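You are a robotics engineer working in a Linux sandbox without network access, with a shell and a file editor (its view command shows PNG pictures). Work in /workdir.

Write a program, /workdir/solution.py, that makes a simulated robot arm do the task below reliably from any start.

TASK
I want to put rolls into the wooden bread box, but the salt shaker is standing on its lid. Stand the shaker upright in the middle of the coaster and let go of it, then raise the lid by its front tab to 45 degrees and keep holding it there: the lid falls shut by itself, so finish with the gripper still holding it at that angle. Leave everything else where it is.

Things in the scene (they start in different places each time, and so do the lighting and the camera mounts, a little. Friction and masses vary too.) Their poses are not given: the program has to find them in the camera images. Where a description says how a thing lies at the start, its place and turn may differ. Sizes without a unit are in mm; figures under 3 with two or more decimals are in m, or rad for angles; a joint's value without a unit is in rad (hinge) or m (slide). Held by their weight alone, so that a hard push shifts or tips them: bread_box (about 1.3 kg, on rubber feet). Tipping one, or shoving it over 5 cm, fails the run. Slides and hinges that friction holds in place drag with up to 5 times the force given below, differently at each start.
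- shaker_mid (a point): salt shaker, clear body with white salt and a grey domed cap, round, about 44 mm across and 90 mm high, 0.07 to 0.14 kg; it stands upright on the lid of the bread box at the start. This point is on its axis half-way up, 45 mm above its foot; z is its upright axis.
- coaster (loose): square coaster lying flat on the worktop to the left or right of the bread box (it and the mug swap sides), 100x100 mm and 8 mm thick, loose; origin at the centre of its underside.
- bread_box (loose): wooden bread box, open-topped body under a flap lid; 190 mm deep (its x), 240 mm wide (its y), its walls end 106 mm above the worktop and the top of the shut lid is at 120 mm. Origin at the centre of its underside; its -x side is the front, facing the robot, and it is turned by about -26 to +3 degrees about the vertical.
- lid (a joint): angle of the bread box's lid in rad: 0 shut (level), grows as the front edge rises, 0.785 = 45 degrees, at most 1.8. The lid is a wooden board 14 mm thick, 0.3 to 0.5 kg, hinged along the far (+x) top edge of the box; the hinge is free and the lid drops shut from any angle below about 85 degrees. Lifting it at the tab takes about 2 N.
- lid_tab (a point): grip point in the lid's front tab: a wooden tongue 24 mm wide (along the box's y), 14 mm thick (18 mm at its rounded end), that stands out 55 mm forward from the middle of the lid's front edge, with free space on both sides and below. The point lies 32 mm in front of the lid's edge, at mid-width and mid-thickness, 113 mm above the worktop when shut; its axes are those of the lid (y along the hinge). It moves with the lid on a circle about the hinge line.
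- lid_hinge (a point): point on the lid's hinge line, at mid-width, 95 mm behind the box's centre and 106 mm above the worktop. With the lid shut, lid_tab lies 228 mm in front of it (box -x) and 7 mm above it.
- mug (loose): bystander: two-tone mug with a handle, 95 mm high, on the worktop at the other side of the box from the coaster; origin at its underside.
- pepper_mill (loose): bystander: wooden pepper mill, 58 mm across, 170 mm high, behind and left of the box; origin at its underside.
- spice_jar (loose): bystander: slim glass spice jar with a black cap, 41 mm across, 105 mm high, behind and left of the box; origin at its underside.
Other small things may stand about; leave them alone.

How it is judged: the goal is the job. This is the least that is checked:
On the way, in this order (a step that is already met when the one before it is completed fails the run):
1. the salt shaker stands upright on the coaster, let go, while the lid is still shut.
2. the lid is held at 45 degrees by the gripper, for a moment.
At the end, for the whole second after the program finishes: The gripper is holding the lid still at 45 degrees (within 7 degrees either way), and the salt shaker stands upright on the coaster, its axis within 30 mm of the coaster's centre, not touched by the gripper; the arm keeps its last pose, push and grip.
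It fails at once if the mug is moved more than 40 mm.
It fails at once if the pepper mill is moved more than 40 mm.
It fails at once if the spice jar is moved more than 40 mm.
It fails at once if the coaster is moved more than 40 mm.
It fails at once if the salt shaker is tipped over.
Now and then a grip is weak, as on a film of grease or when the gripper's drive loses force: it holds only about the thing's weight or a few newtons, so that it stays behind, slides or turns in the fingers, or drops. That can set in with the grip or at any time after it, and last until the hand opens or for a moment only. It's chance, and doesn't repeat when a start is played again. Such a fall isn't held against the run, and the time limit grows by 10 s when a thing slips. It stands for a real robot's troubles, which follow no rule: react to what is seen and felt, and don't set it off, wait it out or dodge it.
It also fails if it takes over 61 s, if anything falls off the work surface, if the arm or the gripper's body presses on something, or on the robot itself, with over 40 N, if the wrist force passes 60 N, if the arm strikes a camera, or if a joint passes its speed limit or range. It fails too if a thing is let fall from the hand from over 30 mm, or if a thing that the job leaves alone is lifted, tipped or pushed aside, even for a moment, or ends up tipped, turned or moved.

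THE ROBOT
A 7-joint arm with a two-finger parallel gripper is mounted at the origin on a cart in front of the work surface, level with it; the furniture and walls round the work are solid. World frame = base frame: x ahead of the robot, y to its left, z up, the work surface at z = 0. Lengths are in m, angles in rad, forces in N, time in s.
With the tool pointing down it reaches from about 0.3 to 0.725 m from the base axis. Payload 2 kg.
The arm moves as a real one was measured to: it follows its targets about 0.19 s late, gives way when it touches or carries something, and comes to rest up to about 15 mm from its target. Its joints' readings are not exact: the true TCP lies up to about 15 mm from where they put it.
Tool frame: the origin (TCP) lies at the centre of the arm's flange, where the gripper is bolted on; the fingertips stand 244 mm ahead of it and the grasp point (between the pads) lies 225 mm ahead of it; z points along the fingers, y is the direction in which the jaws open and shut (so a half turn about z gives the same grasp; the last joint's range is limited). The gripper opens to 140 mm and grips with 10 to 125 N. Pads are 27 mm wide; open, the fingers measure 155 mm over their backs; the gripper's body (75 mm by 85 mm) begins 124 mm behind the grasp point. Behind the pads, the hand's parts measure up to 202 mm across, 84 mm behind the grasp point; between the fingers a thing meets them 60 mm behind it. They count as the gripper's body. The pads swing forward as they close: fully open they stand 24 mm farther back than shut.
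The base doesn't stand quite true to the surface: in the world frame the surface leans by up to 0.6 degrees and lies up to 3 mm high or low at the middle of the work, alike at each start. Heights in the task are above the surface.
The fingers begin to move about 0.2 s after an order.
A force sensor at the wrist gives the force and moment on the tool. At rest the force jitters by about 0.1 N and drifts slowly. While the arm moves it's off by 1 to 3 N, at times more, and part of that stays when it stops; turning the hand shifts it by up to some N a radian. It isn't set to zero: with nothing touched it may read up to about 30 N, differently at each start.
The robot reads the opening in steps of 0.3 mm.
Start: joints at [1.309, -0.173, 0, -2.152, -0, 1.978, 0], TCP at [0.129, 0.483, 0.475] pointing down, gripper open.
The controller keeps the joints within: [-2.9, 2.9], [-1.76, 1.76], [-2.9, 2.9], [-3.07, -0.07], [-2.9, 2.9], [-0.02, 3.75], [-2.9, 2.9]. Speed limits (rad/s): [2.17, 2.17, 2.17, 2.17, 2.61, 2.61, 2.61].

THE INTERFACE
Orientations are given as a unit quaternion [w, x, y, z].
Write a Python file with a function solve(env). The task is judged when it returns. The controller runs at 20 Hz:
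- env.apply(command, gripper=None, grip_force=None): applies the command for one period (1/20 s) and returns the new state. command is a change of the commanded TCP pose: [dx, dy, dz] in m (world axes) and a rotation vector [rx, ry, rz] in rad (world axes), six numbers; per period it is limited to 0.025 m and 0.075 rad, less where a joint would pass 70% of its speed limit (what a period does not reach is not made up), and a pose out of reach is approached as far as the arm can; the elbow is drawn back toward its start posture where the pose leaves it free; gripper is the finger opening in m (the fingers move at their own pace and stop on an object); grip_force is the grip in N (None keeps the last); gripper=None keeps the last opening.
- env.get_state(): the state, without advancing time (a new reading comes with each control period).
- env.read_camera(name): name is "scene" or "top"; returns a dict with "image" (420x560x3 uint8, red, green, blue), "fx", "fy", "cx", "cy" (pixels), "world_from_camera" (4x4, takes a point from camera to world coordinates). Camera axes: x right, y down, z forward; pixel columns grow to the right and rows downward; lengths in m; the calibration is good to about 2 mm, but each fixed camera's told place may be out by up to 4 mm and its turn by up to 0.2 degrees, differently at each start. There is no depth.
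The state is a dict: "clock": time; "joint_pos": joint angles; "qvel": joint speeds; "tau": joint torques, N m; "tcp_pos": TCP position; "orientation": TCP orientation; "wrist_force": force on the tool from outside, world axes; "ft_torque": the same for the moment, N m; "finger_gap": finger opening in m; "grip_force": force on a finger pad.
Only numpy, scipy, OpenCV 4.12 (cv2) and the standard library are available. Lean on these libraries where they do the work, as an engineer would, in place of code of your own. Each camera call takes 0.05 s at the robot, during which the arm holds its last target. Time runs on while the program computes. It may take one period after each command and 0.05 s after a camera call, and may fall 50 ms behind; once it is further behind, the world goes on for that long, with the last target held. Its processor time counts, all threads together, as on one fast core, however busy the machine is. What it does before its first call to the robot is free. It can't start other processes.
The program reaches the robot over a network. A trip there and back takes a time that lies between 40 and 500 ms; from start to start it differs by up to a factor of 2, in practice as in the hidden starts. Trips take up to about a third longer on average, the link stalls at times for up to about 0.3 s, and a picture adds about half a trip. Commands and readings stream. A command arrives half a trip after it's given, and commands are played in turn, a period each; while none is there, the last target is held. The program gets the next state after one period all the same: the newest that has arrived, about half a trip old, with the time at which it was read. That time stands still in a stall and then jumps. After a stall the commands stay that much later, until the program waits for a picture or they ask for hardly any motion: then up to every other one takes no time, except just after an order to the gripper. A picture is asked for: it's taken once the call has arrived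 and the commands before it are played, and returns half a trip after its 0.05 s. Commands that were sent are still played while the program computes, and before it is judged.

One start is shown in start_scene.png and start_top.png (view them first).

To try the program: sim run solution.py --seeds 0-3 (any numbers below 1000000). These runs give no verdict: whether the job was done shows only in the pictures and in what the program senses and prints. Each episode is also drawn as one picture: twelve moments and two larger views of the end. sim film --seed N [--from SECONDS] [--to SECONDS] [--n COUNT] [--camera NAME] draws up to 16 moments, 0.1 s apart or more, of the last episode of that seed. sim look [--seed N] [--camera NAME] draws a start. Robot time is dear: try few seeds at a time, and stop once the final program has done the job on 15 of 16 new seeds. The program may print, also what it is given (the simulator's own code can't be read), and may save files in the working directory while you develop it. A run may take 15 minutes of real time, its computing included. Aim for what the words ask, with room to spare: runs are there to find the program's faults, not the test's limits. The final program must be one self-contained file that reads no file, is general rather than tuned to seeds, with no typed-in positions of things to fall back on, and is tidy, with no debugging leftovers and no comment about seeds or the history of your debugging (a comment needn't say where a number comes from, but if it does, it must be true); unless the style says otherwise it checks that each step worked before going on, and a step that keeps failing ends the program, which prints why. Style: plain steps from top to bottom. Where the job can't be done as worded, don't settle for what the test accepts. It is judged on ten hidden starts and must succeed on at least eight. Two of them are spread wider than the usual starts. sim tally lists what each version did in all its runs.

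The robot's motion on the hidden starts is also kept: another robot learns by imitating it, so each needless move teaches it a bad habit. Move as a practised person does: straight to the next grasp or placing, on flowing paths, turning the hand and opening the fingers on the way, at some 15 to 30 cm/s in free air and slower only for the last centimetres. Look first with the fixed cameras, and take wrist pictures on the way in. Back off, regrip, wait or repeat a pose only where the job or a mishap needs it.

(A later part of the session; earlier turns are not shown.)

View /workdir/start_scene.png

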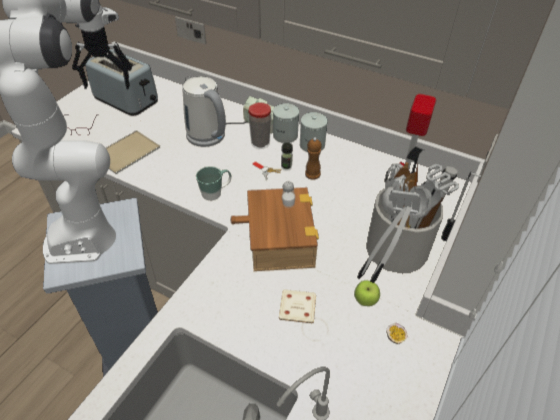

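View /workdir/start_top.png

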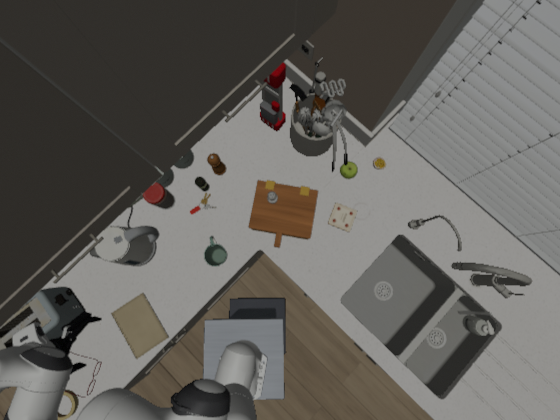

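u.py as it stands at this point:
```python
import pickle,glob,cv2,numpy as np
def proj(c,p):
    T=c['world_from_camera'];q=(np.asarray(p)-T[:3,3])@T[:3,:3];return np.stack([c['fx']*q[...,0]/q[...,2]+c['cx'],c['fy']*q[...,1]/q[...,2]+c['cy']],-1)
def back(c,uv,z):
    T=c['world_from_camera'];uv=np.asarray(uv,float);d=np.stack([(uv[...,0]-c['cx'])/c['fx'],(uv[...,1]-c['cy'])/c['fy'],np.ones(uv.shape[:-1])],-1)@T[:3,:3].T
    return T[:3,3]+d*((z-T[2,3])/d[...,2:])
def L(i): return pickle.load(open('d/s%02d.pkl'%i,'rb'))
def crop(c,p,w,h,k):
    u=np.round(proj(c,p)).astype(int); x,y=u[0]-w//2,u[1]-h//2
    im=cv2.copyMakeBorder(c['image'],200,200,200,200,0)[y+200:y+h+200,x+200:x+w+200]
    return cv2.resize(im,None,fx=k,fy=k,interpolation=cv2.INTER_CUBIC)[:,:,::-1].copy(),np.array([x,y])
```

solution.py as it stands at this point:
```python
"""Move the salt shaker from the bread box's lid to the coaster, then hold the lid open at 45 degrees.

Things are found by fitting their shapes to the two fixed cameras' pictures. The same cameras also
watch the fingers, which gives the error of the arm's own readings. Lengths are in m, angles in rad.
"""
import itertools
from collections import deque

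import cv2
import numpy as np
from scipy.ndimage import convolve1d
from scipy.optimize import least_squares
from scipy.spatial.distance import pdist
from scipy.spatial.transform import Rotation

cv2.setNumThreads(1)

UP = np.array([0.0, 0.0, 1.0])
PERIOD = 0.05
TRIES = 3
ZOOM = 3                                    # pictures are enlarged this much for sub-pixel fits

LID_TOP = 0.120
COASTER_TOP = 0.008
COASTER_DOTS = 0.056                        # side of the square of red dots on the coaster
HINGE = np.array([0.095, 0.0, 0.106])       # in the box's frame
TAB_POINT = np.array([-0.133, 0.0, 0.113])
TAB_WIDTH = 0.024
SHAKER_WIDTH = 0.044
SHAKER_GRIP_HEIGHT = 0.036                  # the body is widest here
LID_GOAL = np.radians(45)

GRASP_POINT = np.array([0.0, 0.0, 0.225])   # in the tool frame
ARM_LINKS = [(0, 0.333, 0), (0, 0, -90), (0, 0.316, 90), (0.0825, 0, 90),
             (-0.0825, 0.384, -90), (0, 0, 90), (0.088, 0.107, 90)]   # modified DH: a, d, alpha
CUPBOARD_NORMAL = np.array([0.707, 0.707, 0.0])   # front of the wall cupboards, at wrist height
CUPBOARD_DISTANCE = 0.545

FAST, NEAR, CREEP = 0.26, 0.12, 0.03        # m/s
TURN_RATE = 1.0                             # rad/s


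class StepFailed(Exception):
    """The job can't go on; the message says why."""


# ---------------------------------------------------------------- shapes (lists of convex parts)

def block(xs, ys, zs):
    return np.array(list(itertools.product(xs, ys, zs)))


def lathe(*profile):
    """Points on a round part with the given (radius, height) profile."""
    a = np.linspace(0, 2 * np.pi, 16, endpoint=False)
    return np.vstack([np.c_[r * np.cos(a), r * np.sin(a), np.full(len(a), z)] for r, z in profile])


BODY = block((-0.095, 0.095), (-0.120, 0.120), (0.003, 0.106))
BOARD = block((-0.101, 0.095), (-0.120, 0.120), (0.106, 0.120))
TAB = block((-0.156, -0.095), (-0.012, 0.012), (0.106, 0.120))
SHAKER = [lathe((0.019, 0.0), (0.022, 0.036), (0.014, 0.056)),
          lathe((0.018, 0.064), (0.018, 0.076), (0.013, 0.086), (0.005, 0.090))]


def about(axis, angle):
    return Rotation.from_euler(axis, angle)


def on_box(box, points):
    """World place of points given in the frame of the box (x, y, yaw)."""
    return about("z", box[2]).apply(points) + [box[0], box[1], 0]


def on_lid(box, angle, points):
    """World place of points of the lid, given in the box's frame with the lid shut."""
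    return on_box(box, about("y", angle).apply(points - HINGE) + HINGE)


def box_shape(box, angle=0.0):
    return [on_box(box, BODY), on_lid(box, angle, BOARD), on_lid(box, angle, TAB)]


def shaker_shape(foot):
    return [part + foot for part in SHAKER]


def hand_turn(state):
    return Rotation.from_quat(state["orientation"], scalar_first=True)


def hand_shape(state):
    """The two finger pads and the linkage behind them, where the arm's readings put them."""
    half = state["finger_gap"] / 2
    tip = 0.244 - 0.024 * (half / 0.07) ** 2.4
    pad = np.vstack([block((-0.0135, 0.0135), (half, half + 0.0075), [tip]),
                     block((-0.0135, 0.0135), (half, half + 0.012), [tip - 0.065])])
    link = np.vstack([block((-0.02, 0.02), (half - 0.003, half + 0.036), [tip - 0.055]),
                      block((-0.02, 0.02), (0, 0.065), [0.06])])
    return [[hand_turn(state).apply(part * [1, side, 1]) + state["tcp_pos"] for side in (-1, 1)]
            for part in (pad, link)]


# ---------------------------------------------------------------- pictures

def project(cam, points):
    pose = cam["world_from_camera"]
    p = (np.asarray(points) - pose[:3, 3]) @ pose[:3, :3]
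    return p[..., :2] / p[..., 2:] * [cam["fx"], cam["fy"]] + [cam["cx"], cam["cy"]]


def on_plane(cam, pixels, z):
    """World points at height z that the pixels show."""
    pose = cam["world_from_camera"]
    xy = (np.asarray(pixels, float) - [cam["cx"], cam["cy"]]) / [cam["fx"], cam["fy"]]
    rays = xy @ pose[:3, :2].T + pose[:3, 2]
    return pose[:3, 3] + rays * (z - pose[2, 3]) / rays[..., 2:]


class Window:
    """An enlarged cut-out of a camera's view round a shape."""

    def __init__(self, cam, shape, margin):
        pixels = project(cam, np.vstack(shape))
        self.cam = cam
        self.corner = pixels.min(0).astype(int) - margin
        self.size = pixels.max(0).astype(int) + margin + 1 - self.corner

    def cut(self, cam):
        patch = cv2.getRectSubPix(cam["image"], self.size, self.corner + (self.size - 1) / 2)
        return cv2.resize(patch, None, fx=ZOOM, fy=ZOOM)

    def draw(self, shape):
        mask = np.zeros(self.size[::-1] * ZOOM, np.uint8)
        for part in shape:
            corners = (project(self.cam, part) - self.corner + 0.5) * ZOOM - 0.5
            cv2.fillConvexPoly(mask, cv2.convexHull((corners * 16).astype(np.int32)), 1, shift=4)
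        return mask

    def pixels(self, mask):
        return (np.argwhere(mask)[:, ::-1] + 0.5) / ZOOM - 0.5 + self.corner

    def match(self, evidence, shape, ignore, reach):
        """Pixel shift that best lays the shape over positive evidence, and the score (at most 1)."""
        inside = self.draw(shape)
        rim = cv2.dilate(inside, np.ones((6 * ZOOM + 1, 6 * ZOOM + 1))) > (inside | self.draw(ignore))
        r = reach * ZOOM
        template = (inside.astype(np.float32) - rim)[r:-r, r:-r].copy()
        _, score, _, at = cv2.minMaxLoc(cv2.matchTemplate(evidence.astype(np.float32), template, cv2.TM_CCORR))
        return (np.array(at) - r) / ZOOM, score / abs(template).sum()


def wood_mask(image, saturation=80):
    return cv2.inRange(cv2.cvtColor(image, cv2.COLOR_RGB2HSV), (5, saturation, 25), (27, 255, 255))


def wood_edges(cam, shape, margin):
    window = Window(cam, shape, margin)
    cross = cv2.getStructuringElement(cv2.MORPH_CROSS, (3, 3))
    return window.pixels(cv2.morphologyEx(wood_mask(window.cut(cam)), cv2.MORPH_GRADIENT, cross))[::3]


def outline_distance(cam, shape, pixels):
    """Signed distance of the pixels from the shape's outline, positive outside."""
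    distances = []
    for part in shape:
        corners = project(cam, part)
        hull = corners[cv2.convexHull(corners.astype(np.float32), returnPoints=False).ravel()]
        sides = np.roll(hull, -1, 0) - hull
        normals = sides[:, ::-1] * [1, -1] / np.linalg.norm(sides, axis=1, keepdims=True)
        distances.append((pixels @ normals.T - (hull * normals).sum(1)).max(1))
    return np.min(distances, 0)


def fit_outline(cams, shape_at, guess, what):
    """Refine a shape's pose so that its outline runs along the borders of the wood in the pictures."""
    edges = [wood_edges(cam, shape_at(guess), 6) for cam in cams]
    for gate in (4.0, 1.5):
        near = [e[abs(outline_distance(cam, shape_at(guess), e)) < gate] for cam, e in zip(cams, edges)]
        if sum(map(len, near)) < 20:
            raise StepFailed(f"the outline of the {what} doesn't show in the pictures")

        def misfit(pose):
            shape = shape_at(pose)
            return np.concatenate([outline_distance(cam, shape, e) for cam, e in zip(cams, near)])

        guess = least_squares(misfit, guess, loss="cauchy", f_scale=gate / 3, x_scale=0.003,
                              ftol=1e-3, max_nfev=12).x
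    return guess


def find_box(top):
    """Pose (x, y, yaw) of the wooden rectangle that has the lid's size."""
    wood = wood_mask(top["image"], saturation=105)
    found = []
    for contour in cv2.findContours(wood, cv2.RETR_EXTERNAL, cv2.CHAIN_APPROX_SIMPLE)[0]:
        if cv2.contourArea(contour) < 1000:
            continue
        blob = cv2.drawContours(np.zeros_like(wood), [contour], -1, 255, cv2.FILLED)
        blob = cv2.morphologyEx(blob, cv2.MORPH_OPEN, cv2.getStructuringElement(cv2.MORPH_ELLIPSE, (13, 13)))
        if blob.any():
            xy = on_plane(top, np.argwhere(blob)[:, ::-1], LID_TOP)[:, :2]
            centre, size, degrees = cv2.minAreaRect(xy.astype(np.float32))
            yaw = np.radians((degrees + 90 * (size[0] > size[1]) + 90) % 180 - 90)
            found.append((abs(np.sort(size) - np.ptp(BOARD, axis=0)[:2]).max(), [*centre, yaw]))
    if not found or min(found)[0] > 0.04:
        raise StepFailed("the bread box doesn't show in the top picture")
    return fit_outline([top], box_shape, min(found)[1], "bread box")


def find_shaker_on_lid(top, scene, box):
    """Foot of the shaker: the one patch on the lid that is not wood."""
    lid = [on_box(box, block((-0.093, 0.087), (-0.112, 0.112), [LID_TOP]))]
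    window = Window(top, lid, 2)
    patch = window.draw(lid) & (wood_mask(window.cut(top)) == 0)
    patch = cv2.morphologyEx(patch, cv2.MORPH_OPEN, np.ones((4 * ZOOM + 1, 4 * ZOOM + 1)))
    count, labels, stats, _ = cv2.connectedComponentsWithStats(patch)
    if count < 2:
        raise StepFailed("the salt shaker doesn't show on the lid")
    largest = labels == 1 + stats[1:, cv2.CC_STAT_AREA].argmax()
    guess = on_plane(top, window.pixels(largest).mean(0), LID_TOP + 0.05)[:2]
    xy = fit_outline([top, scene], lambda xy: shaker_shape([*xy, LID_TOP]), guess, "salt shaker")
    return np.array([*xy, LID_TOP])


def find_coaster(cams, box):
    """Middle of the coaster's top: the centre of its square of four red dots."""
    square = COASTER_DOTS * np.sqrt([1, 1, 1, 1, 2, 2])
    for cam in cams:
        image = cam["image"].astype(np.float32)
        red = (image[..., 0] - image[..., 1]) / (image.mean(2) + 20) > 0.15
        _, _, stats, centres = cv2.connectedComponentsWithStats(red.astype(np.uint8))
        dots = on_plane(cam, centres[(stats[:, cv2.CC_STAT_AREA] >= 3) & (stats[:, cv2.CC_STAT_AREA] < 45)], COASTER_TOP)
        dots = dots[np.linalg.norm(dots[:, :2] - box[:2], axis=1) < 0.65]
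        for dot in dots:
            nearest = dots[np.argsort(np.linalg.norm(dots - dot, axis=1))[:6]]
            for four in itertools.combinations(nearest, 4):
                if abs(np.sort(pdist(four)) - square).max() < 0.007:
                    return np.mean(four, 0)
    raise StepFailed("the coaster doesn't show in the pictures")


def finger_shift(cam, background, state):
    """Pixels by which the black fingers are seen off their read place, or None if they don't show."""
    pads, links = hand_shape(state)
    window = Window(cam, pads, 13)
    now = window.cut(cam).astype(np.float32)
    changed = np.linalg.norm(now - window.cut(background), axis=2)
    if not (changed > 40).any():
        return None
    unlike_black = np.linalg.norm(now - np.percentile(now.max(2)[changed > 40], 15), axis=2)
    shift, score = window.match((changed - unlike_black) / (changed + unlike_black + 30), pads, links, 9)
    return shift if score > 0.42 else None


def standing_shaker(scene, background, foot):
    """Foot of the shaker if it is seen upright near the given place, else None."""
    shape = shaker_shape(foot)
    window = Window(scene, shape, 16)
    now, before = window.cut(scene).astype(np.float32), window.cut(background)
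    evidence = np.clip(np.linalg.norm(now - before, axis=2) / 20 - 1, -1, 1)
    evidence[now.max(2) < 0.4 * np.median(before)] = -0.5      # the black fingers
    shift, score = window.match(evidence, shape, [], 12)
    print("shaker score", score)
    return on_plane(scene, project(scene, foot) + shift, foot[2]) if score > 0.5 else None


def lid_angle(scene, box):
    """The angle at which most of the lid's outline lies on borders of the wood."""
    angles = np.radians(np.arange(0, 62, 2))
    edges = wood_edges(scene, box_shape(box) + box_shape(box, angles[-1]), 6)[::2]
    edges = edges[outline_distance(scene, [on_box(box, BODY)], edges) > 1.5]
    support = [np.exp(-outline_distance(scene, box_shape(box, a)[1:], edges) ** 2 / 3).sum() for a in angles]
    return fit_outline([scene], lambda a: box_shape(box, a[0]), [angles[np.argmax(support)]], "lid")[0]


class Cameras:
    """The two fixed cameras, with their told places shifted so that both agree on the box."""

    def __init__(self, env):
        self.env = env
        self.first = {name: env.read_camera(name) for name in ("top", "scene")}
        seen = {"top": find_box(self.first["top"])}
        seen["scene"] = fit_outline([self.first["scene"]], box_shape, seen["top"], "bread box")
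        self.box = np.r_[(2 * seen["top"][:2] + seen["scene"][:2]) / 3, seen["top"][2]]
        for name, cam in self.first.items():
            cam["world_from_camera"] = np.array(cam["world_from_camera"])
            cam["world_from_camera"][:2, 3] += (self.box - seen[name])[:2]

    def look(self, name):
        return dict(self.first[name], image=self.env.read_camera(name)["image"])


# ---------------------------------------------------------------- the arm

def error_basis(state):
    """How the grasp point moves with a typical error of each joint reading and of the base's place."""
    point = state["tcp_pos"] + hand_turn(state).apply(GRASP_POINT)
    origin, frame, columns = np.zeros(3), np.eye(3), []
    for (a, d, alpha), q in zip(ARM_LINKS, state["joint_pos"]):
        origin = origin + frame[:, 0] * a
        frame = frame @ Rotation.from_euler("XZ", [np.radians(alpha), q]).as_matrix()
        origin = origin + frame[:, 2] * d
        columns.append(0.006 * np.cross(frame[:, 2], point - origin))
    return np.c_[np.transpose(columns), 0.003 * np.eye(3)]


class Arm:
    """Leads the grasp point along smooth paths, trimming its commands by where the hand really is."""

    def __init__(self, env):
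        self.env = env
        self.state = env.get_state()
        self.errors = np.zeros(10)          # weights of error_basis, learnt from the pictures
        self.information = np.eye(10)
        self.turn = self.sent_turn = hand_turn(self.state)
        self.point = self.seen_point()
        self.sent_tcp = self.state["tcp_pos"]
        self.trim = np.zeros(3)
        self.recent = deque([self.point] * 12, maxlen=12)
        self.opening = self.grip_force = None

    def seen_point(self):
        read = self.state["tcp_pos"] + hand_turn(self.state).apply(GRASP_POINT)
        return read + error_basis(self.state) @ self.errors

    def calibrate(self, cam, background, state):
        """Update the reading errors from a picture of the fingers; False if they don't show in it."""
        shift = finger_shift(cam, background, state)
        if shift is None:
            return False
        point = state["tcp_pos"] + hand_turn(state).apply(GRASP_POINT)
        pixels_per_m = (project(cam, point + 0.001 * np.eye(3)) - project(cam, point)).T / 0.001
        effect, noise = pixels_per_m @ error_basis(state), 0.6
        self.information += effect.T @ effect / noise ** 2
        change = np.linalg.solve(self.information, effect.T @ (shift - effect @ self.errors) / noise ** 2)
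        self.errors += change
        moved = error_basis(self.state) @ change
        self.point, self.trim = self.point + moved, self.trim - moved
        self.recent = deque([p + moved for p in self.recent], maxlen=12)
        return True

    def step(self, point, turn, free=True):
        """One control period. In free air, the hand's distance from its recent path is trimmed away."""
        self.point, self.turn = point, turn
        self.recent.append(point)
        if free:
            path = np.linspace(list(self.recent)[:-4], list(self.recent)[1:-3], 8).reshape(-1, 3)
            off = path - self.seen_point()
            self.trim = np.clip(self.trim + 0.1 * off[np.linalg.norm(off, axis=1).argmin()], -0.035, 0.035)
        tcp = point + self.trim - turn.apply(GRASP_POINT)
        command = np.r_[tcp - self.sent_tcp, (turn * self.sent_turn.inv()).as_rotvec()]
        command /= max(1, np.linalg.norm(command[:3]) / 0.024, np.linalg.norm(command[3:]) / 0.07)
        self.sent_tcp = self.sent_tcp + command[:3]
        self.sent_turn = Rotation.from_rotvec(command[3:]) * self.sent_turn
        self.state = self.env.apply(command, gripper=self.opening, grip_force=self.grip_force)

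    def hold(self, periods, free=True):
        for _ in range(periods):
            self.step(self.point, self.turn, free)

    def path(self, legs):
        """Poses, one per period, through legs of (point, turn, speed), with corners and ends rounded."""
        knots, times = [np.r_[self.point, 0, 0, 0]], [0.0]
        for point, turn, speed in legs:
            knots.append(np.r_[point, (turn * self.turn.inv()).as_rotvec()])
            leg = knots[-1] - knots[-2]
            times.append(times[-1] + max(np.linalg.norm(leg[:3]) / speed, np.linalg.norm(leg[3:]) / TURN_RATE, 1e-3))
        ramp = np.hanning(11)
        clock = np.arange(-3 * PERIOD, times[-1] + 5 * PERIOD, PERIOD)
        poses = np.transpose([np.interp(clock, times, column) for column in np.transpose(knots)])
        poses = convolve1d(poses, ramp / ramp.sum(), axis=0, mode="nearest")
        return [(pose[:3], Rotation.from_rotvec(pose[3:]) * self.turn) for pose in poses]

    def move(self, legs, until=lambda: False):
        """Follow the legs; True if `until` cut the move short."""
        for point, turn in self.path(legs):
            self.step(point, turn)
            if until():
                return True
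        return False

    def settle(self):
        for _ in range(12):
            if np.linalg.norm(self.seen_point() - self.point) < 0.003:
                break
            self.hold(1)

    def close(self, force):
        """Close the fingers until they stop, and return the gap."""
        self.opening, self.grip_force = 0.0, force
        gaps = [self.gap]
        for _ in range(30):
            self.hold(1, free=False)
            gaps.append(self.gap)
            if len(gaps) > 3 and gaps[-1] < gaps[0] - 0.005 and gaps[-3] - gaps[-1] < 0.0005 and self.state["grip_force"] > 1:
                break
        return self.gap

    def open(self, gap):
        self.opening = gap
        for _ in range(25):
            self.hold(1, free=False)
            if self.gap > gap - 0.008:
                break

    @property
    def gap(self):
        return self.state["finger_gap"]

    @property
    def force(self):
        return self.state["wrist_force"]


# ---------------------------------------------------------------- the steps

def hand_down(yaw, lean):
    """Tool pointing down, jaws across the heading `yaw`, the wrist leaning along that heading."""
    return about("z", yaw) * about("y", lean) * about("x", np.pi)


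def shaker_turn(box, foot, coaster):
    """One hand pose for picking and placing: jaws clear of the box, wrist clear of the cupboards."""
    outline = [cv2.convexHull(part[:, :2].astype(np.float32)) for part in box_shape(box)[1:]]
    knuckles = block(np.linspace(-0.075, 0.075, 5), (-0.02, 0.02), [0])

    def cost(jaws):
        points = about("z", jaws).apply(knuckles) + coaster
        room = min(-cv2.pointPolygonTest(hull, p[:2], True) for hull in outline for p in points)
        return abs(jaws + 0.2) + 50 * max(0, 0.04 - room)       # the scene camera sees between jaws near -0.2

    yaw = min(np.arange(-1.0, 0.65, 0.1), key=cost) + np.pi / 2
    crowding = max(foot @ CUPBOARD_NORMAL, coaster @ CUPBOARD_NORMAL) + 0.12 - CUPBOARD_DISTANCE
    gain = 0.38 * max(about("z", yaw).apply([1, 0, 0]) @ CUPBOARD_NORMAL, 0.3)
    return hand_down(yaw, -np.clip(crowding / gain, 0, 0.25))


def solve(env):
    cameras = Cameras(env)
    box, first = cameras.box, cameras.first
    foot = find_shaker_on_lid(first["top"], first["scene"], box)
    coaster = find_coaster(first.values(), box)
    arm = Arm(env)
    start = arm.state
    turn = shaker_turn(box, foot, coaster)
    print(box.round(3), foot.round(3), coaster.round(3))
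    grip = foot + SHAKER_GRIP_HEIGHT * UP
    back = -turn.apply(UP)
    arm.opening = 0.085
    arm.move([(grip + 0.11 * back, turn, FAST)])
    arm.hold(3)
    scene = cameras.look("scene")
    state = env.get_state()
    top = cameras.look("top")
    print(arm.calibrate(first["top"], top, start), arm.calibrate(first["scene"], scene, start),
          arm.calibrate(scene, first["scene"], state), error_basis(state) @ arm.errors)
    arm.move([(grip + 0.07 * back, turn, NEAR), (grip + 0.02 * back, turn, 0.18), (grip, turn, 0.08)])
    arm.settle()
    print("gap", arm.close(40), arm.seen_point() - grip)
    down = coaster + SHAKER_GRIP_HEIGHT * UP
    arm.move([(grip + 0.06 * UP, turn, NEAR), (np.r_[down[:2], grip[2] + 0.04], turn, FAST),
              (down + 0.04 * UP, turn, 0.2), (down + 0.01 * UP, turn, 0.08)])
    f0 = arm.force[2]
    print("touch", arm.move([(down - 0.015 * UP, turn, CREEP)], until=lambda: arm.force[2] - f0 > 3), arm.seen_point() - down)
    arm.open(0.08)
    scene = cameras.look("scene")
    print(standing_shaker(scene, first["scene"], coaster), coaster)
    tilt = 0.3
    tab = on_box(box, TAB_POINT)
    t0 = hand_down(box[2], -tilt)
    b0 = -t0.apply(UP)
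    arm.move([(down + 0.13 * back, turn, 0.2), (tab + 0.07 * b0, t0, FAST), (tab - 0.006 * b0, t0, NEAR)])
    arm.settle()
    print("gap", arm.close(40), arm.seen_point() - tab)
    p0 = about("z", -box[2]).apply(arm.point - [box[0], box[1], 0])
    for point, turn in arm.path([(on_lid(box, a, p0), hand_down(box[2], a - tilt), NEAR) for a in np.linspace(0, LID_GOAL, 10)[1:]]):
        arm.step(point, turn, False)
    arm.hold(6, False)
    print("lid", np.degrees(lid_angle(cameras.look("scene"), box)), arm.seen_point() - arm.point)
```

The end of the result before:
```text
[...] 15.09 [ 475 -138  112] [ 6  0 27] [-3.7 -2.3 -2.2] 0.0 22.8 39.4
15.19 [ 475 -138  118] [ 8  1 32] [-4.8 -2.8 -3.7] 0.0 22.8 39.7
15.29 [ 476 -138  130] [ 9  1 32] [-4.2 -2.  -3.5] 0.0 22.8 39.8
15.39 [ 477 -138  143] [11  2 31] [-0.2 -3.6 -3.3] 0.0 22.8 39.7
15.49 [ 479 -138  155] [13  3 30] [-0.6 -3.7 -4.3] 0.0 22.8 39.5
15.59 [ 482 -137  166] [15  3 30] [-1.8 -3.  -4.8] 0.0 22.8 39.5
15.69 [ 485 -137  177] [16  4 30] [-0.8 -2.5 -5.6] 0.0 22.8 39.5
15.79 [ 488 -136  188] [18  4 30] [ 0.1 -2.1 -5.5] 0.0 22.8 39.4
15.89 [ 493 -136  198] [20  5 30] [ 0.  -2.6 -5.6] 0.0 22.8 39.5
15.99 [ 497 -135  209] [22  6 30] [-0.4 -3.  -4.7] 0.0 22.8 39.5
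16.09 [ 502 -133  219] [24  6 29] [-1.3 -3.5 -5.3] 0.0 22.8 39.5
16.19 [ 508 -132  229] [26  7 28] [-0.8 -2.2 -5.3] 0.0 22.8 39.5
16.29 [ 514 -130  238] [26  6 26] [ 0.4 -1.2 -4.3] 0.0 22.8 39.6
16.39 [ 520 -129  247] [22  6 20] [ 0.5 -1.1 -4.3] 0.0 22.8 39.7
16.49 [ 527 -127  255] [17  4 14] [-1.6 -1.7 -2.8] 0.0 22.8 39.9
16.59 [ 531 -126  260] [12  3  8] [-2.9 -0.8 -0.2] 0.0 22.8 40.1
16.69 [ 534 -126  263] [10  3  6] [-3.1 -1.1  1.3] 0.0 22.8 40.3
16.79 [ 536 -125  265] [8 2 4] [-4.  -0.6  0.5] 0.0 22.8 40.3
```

```bash
cd /workdir; cp solution.py base0.py; cat solution.py > ex2.py; cat >> ex2.py <<'E'

def solve(env):
    cameras = Cameras(env)
    box, first = cameras.box, cameras.first
    foot = find_shaker_on_lid(first["top"], first["scene"], box)
    arm = Arm(env); start = arm.state
    turn = hand_down(1.37,0)
    arm.opening = 0.07
    arm.move([(foot + 0.15 * UP, turn, FAST)]); arm.hold(3)
    scene = cameras.look("scene"); state = env.get_state(); top = cameras.look("top")
    arm.calibrate(first["top"], top, start), arm.calibrate(first["scene"], scene, start), arm.calibrate(scene, first["scene"], state)
    for h in (15,35,45,55,65,75,82):
        arm.move([(foot+(h*1e-3+.018)*UP,turn,NEAR)]);arm.settle()
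        print(h,arm.close(15),(arm.seen_point()-foot).round(3));arm.open(.056)
E
sim run ex2.py --seeds 0; python3 -c "
from u import *
log,pics=pickle.load(open('d/r_215690299.pkl','rb'));log,p2=pickle.load(open('d/r_215687075.pkl','rb'))
cv2.imwrite('z.png',np.vstack([np.hstack([crop(p[-1][2],[.55,-.14,.2],130,130,6)[0],crop(p[-2][2],c,65,65,12)[0]]) for p,c in ((pics,[.388,.18,.05]),(p2,[.498,-.42,.05]))]))"
```

View /workdir/z.png

```text
seed 0: ran (17.66 s)
  peaks (forces smoothed over 0.04 s; joint_speed as a share of its limit): {'wrist_N': 2.48, 'joint_speed': 0.35}
  printed:
    15 0.040763999999999995 [0.    0.002 0.033]
    35 0.040132 [ 0.003 -0.001  0.052]
    45 0.036656 [-0.     0.     0.064]
    55 0.034443999999999995 [-0.002  0.001  0.073]
    65 0.032232 [ 0.001 -0.     0.083]
    75 0.031916 [ 0.001 -0.     0.092]
    82 0.031284 [ 0.  -0.   0.1]
seed 0 drawn, picture: /workdir/pics/film_21_0.png
1 run
```

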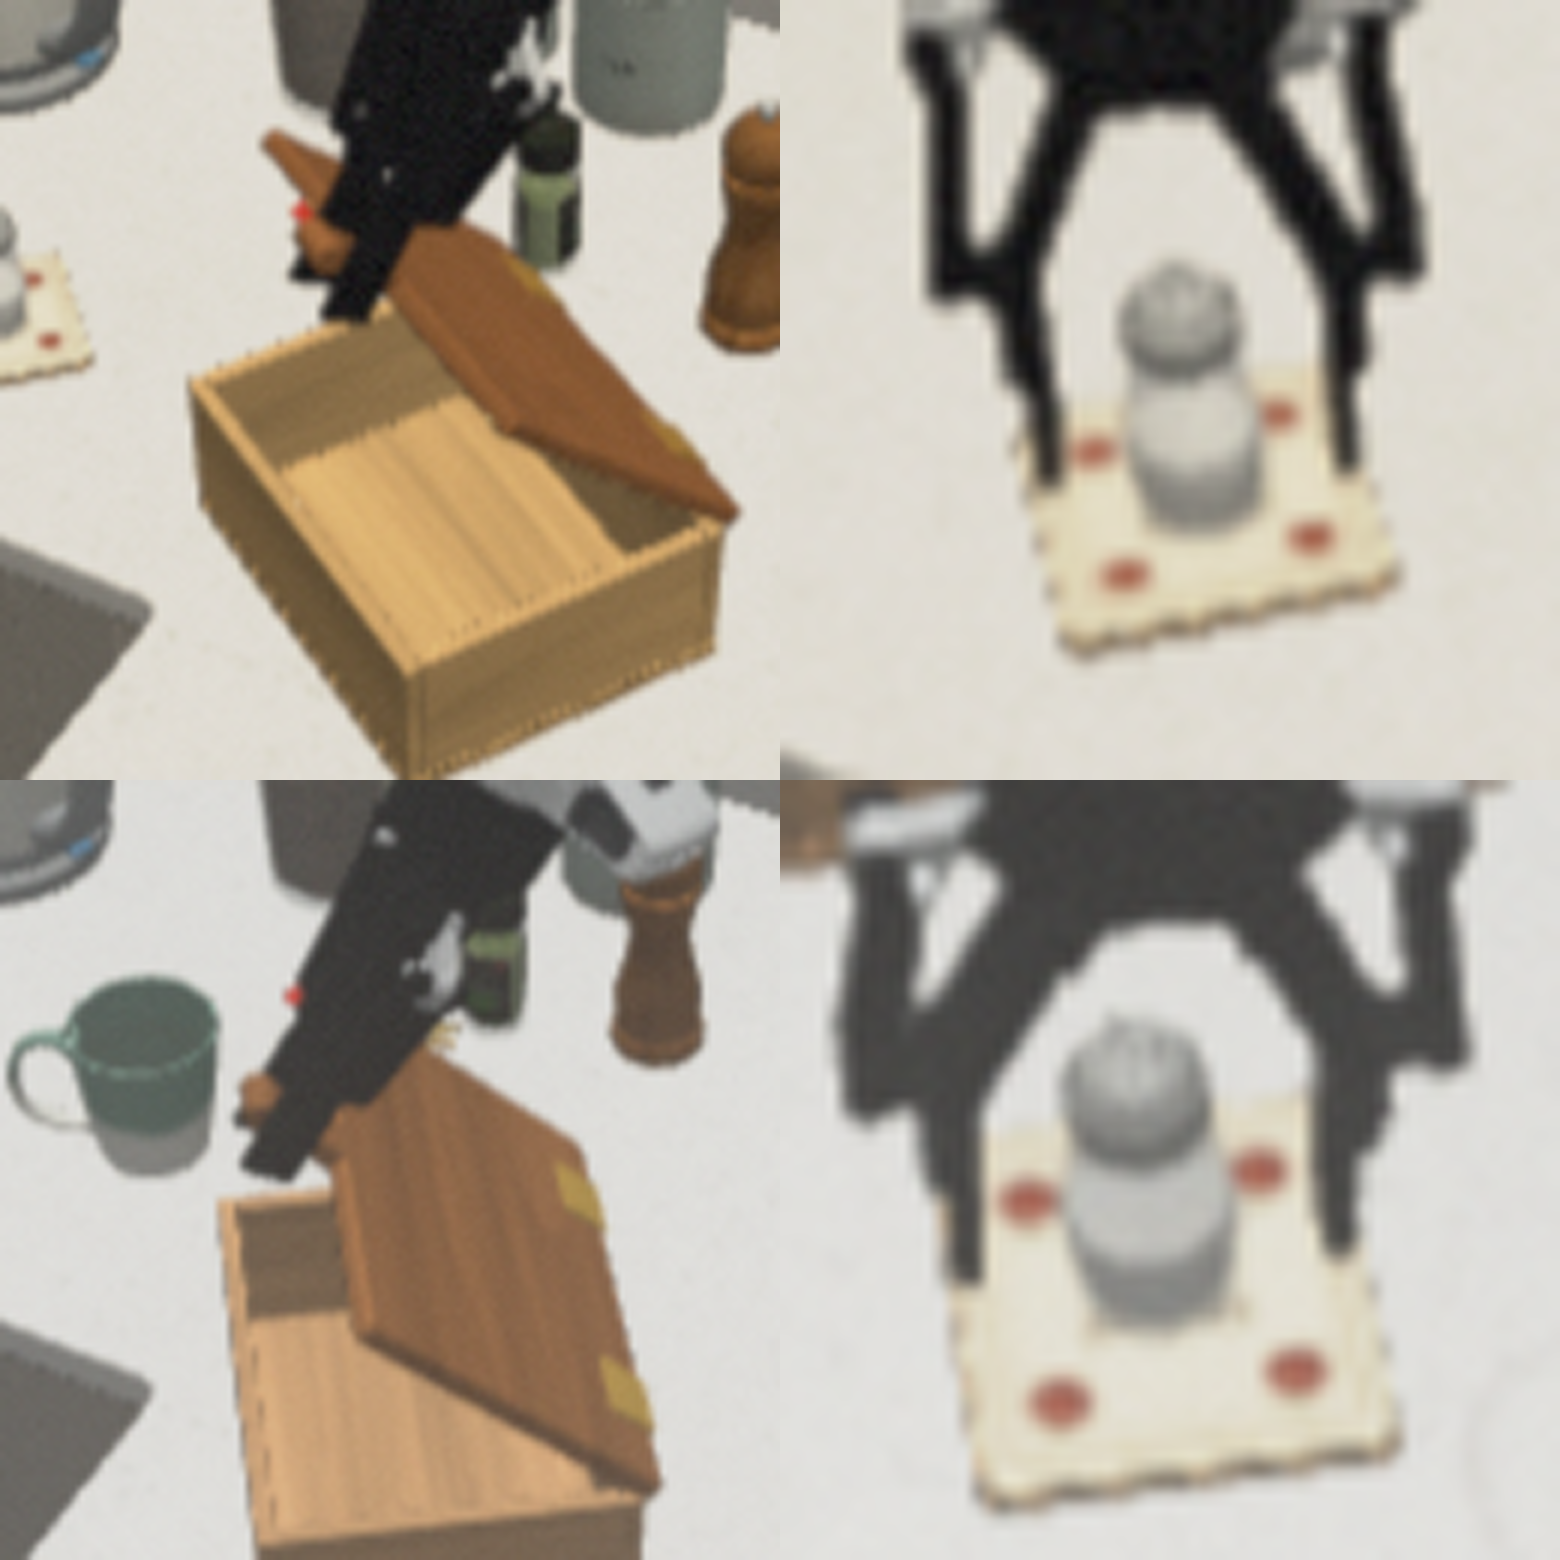

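```bash
cd /workdir; python3 - <<'E'
s=open('base0.py').read()
head=s[:s.index('# ---------------------------------------------------------------- the steps')]
head=head.replace('''TAB_WIDTH = 0.024
SHAKER_WIDTH = 0.044
''','''TAB_GAP = 0.023                             # finger gaps on the tab and on the shaker's body
SHAKER_GAP = 0.040
''').replace('''TURN_RATE = 1.0                             # rad/s
''','''TURN_RATE = 1.0                             # rad/s
GRIP_FORCE = 40                             # N
SHAKER_OPENING, TAB_OPENING = 0.08, 0.06
HOVER = 0.11                                # back along the fingers from a grip on the shaker: tips clear its cap
''').replace('TRIES = 3','TRIES = 4')
head=head.replace('''    print("shaker score", score)
''','')
head=head.replace('''def box_shape(box, angle=0.0):''','''def box_clearance(box, points):
    """Distance in plan of each point from the shut lid and its tab, negative over them."""
    hulls = [cv2.convexHull(on_box(box, part)[:, :2].astype(np.float32)) for part in (BOARD, TAB)]
    return np.array([-max(cv2.pointPolygonTest(hull, p[:2], True) for hull in hulls) for p in points])


def box_shape(box, angle=0.0):''')
head=head.replace('''def lid_angle(scene, box):''','''def without_shaker(cam, foot):
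    """The picture with the shaker painted out, as a background to compare later pictures with."""
    mask = np.zeros(cam["image"].shape[:2], np.uint8)
    for part in shaker_shape(foot):
        cv2.fillConvexPoly(mask, cv2.convexHull(project(cam, part).round().astype(np.int32)), 255)
    return dict(cam, image=cv2.inpaint(cam["image"], cv2.dilate(mask, np.ones((5, 5))), 3, cv2.INPAINT_TELEA))


def lid_angle(scene, box):''')
a=head.index('    def move(self');b=head.index('    @property')
head=head[:a]+'''    def move(self, legs, until=lambda: False, free=True):
        """Follow the legs; True if `until` cut the move short."""
        for point, turn in self.path(legs):
            self.step(point, turn, free)
            if until():
                return True
        return False

    def reach(self, legs):
        """Move in to a grip and wait until the hand is there; False if it bumps into something."""
        before = self.force
        if self.move(legs, until=lambda: np.linalg.norm(self.force - before) > 14):
            self.point = self.seen_point()
            return False
        for _ in range(12):
            if np.linalg.norm(self.seen_point() - self.point) < 0.005:
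                break
            self.hold(1)
        return True

    def close(self):
        """Close the fingers until they stop, and return the gap."""
        self.opening = 0.0
        gaps = [self.gap]
        for _ in range(30):
            closing = self.gap < gaps[0] - 0.005
            if closing and len(gaps) > 2 and gaps[-3] - self.gap < 0.001:
                break
            self.hold(1, free=not closing)
            gaps.append(self.gap)
        return self.gap

    def open(self, gap):
        self.opening = gap
        for _ in range(30):
            self.hold(1, free=False)
            if self.gap > gap - 0.002:
                return
        raise StepFailed("the fingers don't open")

'''+head[b:]
head=head.replace('self.opening = self.grip_force = None','self.opening = None').replace('grip_force=self.grip_force','grip_force=GRIP_FORCE')
tail='''# ---------------------------------------------------------------- the steps

def hand_down(yaw, lean):
    """Tool pointing down, jaws across the heading `yaw`, the wrist leaning along that heading."""
    return about("z", yaw) * about("y", lean) * about("x", np.pi)


def greatest_lean(point, yaw):
    """Most that the wrist may lean along `yaw` with the fingers at `point` and stay off the cupboards."""
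    room = CUPBOARD_DISTANCE - 0.12 - point @ CUPBOARD_NORMAL
    return room / (0.38 * max(about("z", yaw).apply([1, 0, 0]) @ CUPBOARD_NORMAL, 0.3))


def shaker_turn(box, foot, coaster):
    """One hand pose for picking and placing: knuckles clear of the box, wrist clear of the cupboards."""
    knuckles = block(np.linspace(-0.075, 0.075, 5), (-0.02, 0.02), [0])

    def cost(jaws):
        room = box_clearance(box, about("z", jaws).apply(knuckles) + coaster).min()
        return abs(jaws + 0.2) + 50 * max(0, 0.04 - room)       # near -0.2 the scene camera sees between the jaws

    yaw = min(np.arange(-1.0, 0.65, 0.1), key=cost) + np.pi / 2
    return hand_down(yaw, np.clip(min(greatest_lean(foot, yaw), greatest_lean(coaster, yaw)), -0.25, 0))


def come_over_shaker(arm, cameras, foot, turn):
    """Go to just above the shaker and learn there how far the arm's readings are off."""
    start = arm.state
    arm.opening = SHAKER_OPENING
    arm.move([(foot + SHAKER_GRIP_HEIGHT * UP - HOVER * turn.apply(UP), turn, FAST)])
    arm.hold(2)
    top, scene = cameras.look("top"), cameras.look("scene")
    seen = [arm.calibrate(cameras.first["top"], top, start),
            arm.calibrate(cameras.first["scene"], scene, start),
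            arm.calibrate(scene, cameras.first["scene"], arm.env.get_state())]
    print("DBG", seen, (error_basis(arm.state) @ arm.errors).round(4))
    if not any(seen):
        raise StepFailed("the fingers don't show in the pictures")


def grip_shaker(arm, foot, turn):
    """Close the fingers on the shaker's body; False if they didn't get it."""
    grip, back = foot + SHAKER_GRIP_HEIGHT * UP, -turn.apply(UP)
    legs = [(grip, turn, 0.08)]
    if arm.point[2] > grip[2] + 0.06:
        legs = [(grip + 0.08 * back, turn, NEAR), (grip + 0.02 * back, turn, 0.18)] + legs
    return arm.reach(legs) and abs(arm.close() - SHAKER_GAP) < 0.004


def set_down(arm, legs, place, slipping=lambda: False):
    """Follow the legs, then lower the shaker until it stands on `place`; False if it slips or is gone first."""
    grip = place + SHAKER_GRIP_HEIGHT * UP
    lower = [(grip + 0.03 * UP, arm.turn, 0.2), (grip + 0.006 * UP, arm.turn, 0.07), (grip - 0.012 * UP, arm.turn, CREEP)]
    forces = [arm.force[2]]

    def touching():
        forces.append(arm.force[2])
        return np.linalg.norm((arm.seen_point() - grip)[:2]) < 0.02 and forces[-1] - np.median(forces) > 4

    while arm.move(legs + [leg for leg in lower if legs or leg[0][2] < arm.point[2]],
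                   until=lambda: arm.gap < 0.02 or slipping() or touching()):
        if arm.gap < 0.02 or slipping():
            return False
        if arm.seen_point()[2] < grip[2] + 0.008:
            break
        arm.hold(5, free=False)             # a touch this early counts only if it lasts
        if touching():
            break
        legs = []
        lower = [(point, turn, min(speed, 0.07)) for point, turn, speed in lower]
    arm.point = np.r_[arm.point[:2], max(arm.point[2], arm.seen_point()[2] - 0.002)]
    return True


def carry_shaker(arm, box, foot, coaster):
    """Carry the shaker to the coaster, or put it down sooner if it slips. Returns where it should be."""
    held = arm.gap
    floor = LID_TOP if box_clearance(box, np.linspace(foot, coaster, 20)).min() < 0.035 else COASTER_TOP
    height = floor + SHAKER_GRIP_HEIGHT + 0.05
    legs = [(np.r_[foot[:2], height + 0.01], arm.turn, 0.15), (np.r_[coaster[:2], height], arm.turn, FAST)]
    if set_down(arm, legs, coaster, slipping=lambda: arm.gap < held - 0.002):
        return coaster
    print("The shaker slips in the fingers.")
    if np.linalg.norm((arm.seen_point() - foot)[:2]) < 0.03:
        place = foot
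    elif box_clearance(box, [arm.point])[0] < -0.03:
        place = np.r_[arm.point[:2], LID_TOP]
    else:
        place = coaster
    if arm.gap > 0.02:
        set_down(arm, [(np.r_[place[:2], arm.point[2]], arm.turn, FAST)], place)
    return place


def move_shaker(arm, cameras, foot, coaster, turn):
    """Stand the shaker in the middle of the coaster and let go of it."""
    empty = without_shaker(cameras.first["scene"], foot)
    for _ in range(TRIES):
        place = carry_shaker(arm, cameras.box, foot, coaster) if grip_shaker(arm, foot, turn) else foot
        print("DBG", arm.state["clock"], arm.gap, (arm.seen_point() - place).round(4))
        arm.open(SHAKER_OPENING)
        foot = standing_shaker(cameras.look("scene"), empty, place)
        if foot is None:
            raise StepFailed("the shaker is not standing where it was put")
        print("DBG off", (foot - coaster).round(4))
        if np.linalg.norm(foot - coaster) < 0.016:
            return
    raise StepFailed("the shaker could not be brought to the middle of the coaster")


def lid_arc(arm, box, tilt, angles):
    """Legs that swing the gripped tab about the hinge through the angles, the hand turning with the lid."""
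    shut = about("y", -angles[0]).apply(about("z", -box[2]).apply(arm.point - on_box(box, HINGE))) + HINGE
    lean = min(LID_GOAL - tilt, greatest_lean(on_lid(box, LID_GOAL, TAB_POINT), box[2]) + 0.1)
    return [(on_lid(box, a, shut), hand_down(box[2], (lean + tilt) * a / LID_GOAL - tilt), 0.14) for a in angles[1:]]


def raise_lid(arm, cameras):
    """Take the lid by its tab, raise it to the goal and keep holding it."""
    box = cameras.box
    arm.opening = SHAKER_OPENING
    legs = [(arm.point - 0.135 * arm.turn.apply(UP), arm.turn, 0.2)]
    for _ in range(TRIES):
        tab = on_box(box, TAB_POINT)
        tilt = np.clip((np.hypot(*tab[:2]) - 0.335) / 0.33, 0.1, 0.5)   # toward the base, as far as the elbow folds
        turn = hand_down(box[2], -tilt)
        back = -turn.apply(UP)
        if arm.reach(legs + [(tab + 0.07 * back, turn, FAST), (tab - 0.006 * back, turn, NEAR)]) \\
                and abs(arm.close() - TAB_GAP) < 0.004:
            print("DBG tab", tilt, (arm.seen_point() - tab).round(4))

            def lost():
                return arm.gap < TAB_GAP - 0.006

            arm.move(lid_arc(arm, box, tilt, np.linspace(0, LID_GOAL, 10)), until=lost, free=False)
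            if not lost():
                arm.hold(5, free=False)
                angle = lid_angle(cameras.look("scene"), box)
                print("DBG lid", np.degrees(angle), (arm.seen_point() - arm.point).round(4))
                arm.hold(1, free=False)
                if not lost() and abs(angle - LID_GOAL) < np.radians(3.5):
                    print(f"Done: the lid is held at {np.degrees(angle):.0f} degrees.")
                    return
            print("The tab slipped in the fingers.")
            if not lost():
                arm.move(lid_arc(arm, box, tilt, np.linspace(LID_GOAL, 0, 10)), until=lost, free=False)
        arm.opening = TAB_OPENING
        arm.move([(tab + 0.07 * back, turn, FAST)])
        arm.hold(2)
        scene = cameras.look("scene")
        box = fit_outline([scene], box_shape, box, "bread box")
        arm.calibrate(scene, cameras.first["scene"], arm.env.get_state())
        legs = []
    raise StepFailed("the lid's tab could not be held")


def solve(env):
    try:
        cameras = Cameras(env)
        foot = find_shaker_on_lid(cameras.first["top"], cameras.first["scene"], cameras.box)
        coaster = find_coaster(cameras.first.values(), cameras.box)
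        turn = shaker_turn(cameras.box, foot, coaster)
        print("DBG", cameras.box.round(3), foot.round(3), coaster.round(3), turn.apply(UP).round(2))
        arm = Arm(env)
        come_over_shaker(arm, cameras, foot, turn)
        move_shaker(arm, cameras, foot, coaster, turn)
        raise_lid(arm, cameras)
    except StepFailed as reason:
        print(f"Stopped: {reason}.")
'''
open('work.py','w').write(head+tail)
E
cat work.py harness.py > dev.py; sim run dev.py --seeds 2-7
```

```text
seed 2: ran (17.45 s, 0.05 s of it while the program computed)
  peaks (forces smoothed over 0.04 s; joint_speed as a share of its limit): {'wrist_N': 9.56, 'joint_speed': 0.63}
  printed:
    DBG [ 0.585 -0.145 -0.076] [ 0.512 -0.186  0.12 ] [ 0.474 -0.42   0.008] [ 0. -0. -1.]
    DBG [True, True, True] [-0.0016  0.0087 -0.0011]
    DBG 8.9583 0.039816 [0.0024 0.001  0.0356]
    DBG off [ 0.0022 -0.0065  0.    ]
    DBG tab 0.41410390688624454 [ 0.0031 -0.0006 -0.0039]
    DBG lid 43.704550650789045 [-0.0057 -0.0005 -0.0015]
    Done: the lid is held at 44 degrees.
    d/r_216050305.pkl
seed 3: ran (18.05 s, 0.05 s of it while the program computed)
  peaks (forces smoothed over 0.04 s; joint_speed as a share of its limit): {'wrist_N': 10.06, 'joint_speed': 0.62}
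  printed:
    DBG [ 0.541 -0.193 -0.466] [ 0.553 -0.257  0.12 ] [ 0.457 -0.419  0.008] [ 0. -0. -1.]
    DBG [True, False, True] [-0.003   0.0047 -0.0018]
    DBG 9.1917 0.039816 [0.0008 0.0008 0.0336]
    DBG off [ 0.0006 -0.0092  0.    ]
    DBG tab 0.32540549565713955 [ 0.0017 -0.0022 -0.0044]
    DBG lid 42.110803079621846 [-0.0059 -0.0026 -0.0014]
    Done: the lid is held at 42 degrees.
    d/r_216037722.pkl
seed 4: ran (23.42 s)
  peaks (forces smoothed over 0.04 s; joint_speed as a share of its limit): {'wrist_N': 29.2, 'joint_speed': 0.62}
  printed:
    DBG [ 0.559 -0.046 -0.263] [0.515 0.007 0.12 ] [0.399 0.256 0.008] [ 0.02  0.12 -0.99]
    DBG [True, True, True] [-0.0078  0.0084 -0.0039]
    DBG 8.275 0.0395 [-0.0005  0.0009  0.0386]
    DBG off [-0.001  -0.0055  0.    ]
    DBG tab 0.28963577007332886 [ 0.001  -0.0006 -0.0033]
    DBG lid 40.99539913943551 [-0.0034 -0.0054 -0.0016]
    The tab slipped in the fingers.
    DBG tab 0.2886245767710021 [ 0.0026 -0.0008 -0.0039]
    DBG lid 43.664118159071776 [-0.002  -0.0067 -0.003 ]
    Done: the lid is held at 44 degrees.
    d/r_216056596.pkl
seed 5: ran (17.92 s, 0.05 s of it while the program computed)
  peaks (forces smoothed over 0.04 s; joint_speed as a share of its limit): {'wrist_N': 14.07, 'joint_speed': 0.62}
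  printed:
    DBG [ 0.594 -0.202 -0.569] [ 0.596 -0.205  0.12 ] [ 0.557 -0.43   0.008] [ 0. -0. -1.]
    DBG [True, True, True] [-0.0047  0.0038  0.0007]
    DBG 8.9917 0.039816 [0.0023 0.0013 0.0359]
    DBG off [ 0.0021 -0.0053  0.    ]
    DBG tab 0.49800547531451467 [ 0.0017 -0.0017 -0.0043]
    DBG lid 43.83507947716115 [-0.0088 -0.0015  0.0006]
    Done: the lid is held at 44 degrees.
    d/r_216051801.pkl
seed 6: ran (24.22 s, 0.05 s of it while the program computed)
  peaks (forces smoothed over 0.04 s; joint_speed as a share of its limit): {'wrist_N': 28.48, 'joint_speed': 0.64}
  printed:
    DBG [ 0.581 -0.147 -0.375] [ 0.56  -0.076  0.12 ] [ 0.462 -0.324  0.008] [ 0. -0. -1.]
    DBG [True, True, True] [-0.0043  0.0083 -0.0035]
    DBG 8.725 0.039184 [ 0.0006 -0.0001  0.0365]
    DBG off [-0.0013 -0.0083  0.    ]
    DBG tab 0.4012439255936976 [ 0.0022 -0.001  -0.004 ]
    DBG lid 18.01729901287841 [-0.0057 -0.0011 -0.002 ]
    The tab slipped in the fingers.
    DBG tab 0.40572543737984146 [ 0.004  -0.0011 -0.0027]
    DBG lid 43.896814183218076 [-0.004  -0.0044 -0.0023]
    Done: the lid is held at 44 degrees.
    d/r_216150072.pkl
seed 7: ran (18.65 s)
  peaks (forces smoothed over 0.04 s; joint_speed as a share of its limit): {'wrist_N': 10.4, 'joint_speed': 0.59}
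  printed:
    DBG [ 0.596 -0.185 -0.822] [ 0.584 -0.216  0.12 ] [0.389 0.183 0.008] [ 0. -0. -1.]
    DBG [True, True, True] [-0.0051  0.0009  0.0042]
    DBG 9.975 0.040132 [0.0006 0.0004 0.0351]
    DBG off [-0.0049 -0.0115  0.    ]
    DBG tab 0.5 [ 0.0046 -0.0023 -0.0042]
    DBG lid 45.48383243933914 [-0.0052 -0.0002 -0.0013]
    Done: the lid is held at 45 degrees.
    d/r_216126739.pkl
seed 2 drawn, picture: /workdir/pics/film_27_2.png
seed 3 drawn, picture: /workdir/pics/film_27_3.png
seed 4 drawn, picture: /workdir/pics/film_27_4.png
seed 5 drawn, picture: /workdir/pics/film_27_5.png
seed 6 drawn, picture: /workdir/pics/film_27_6.png
seed 7 drawn, picture: /workdir/pics/film_27_7.png
6 run
```

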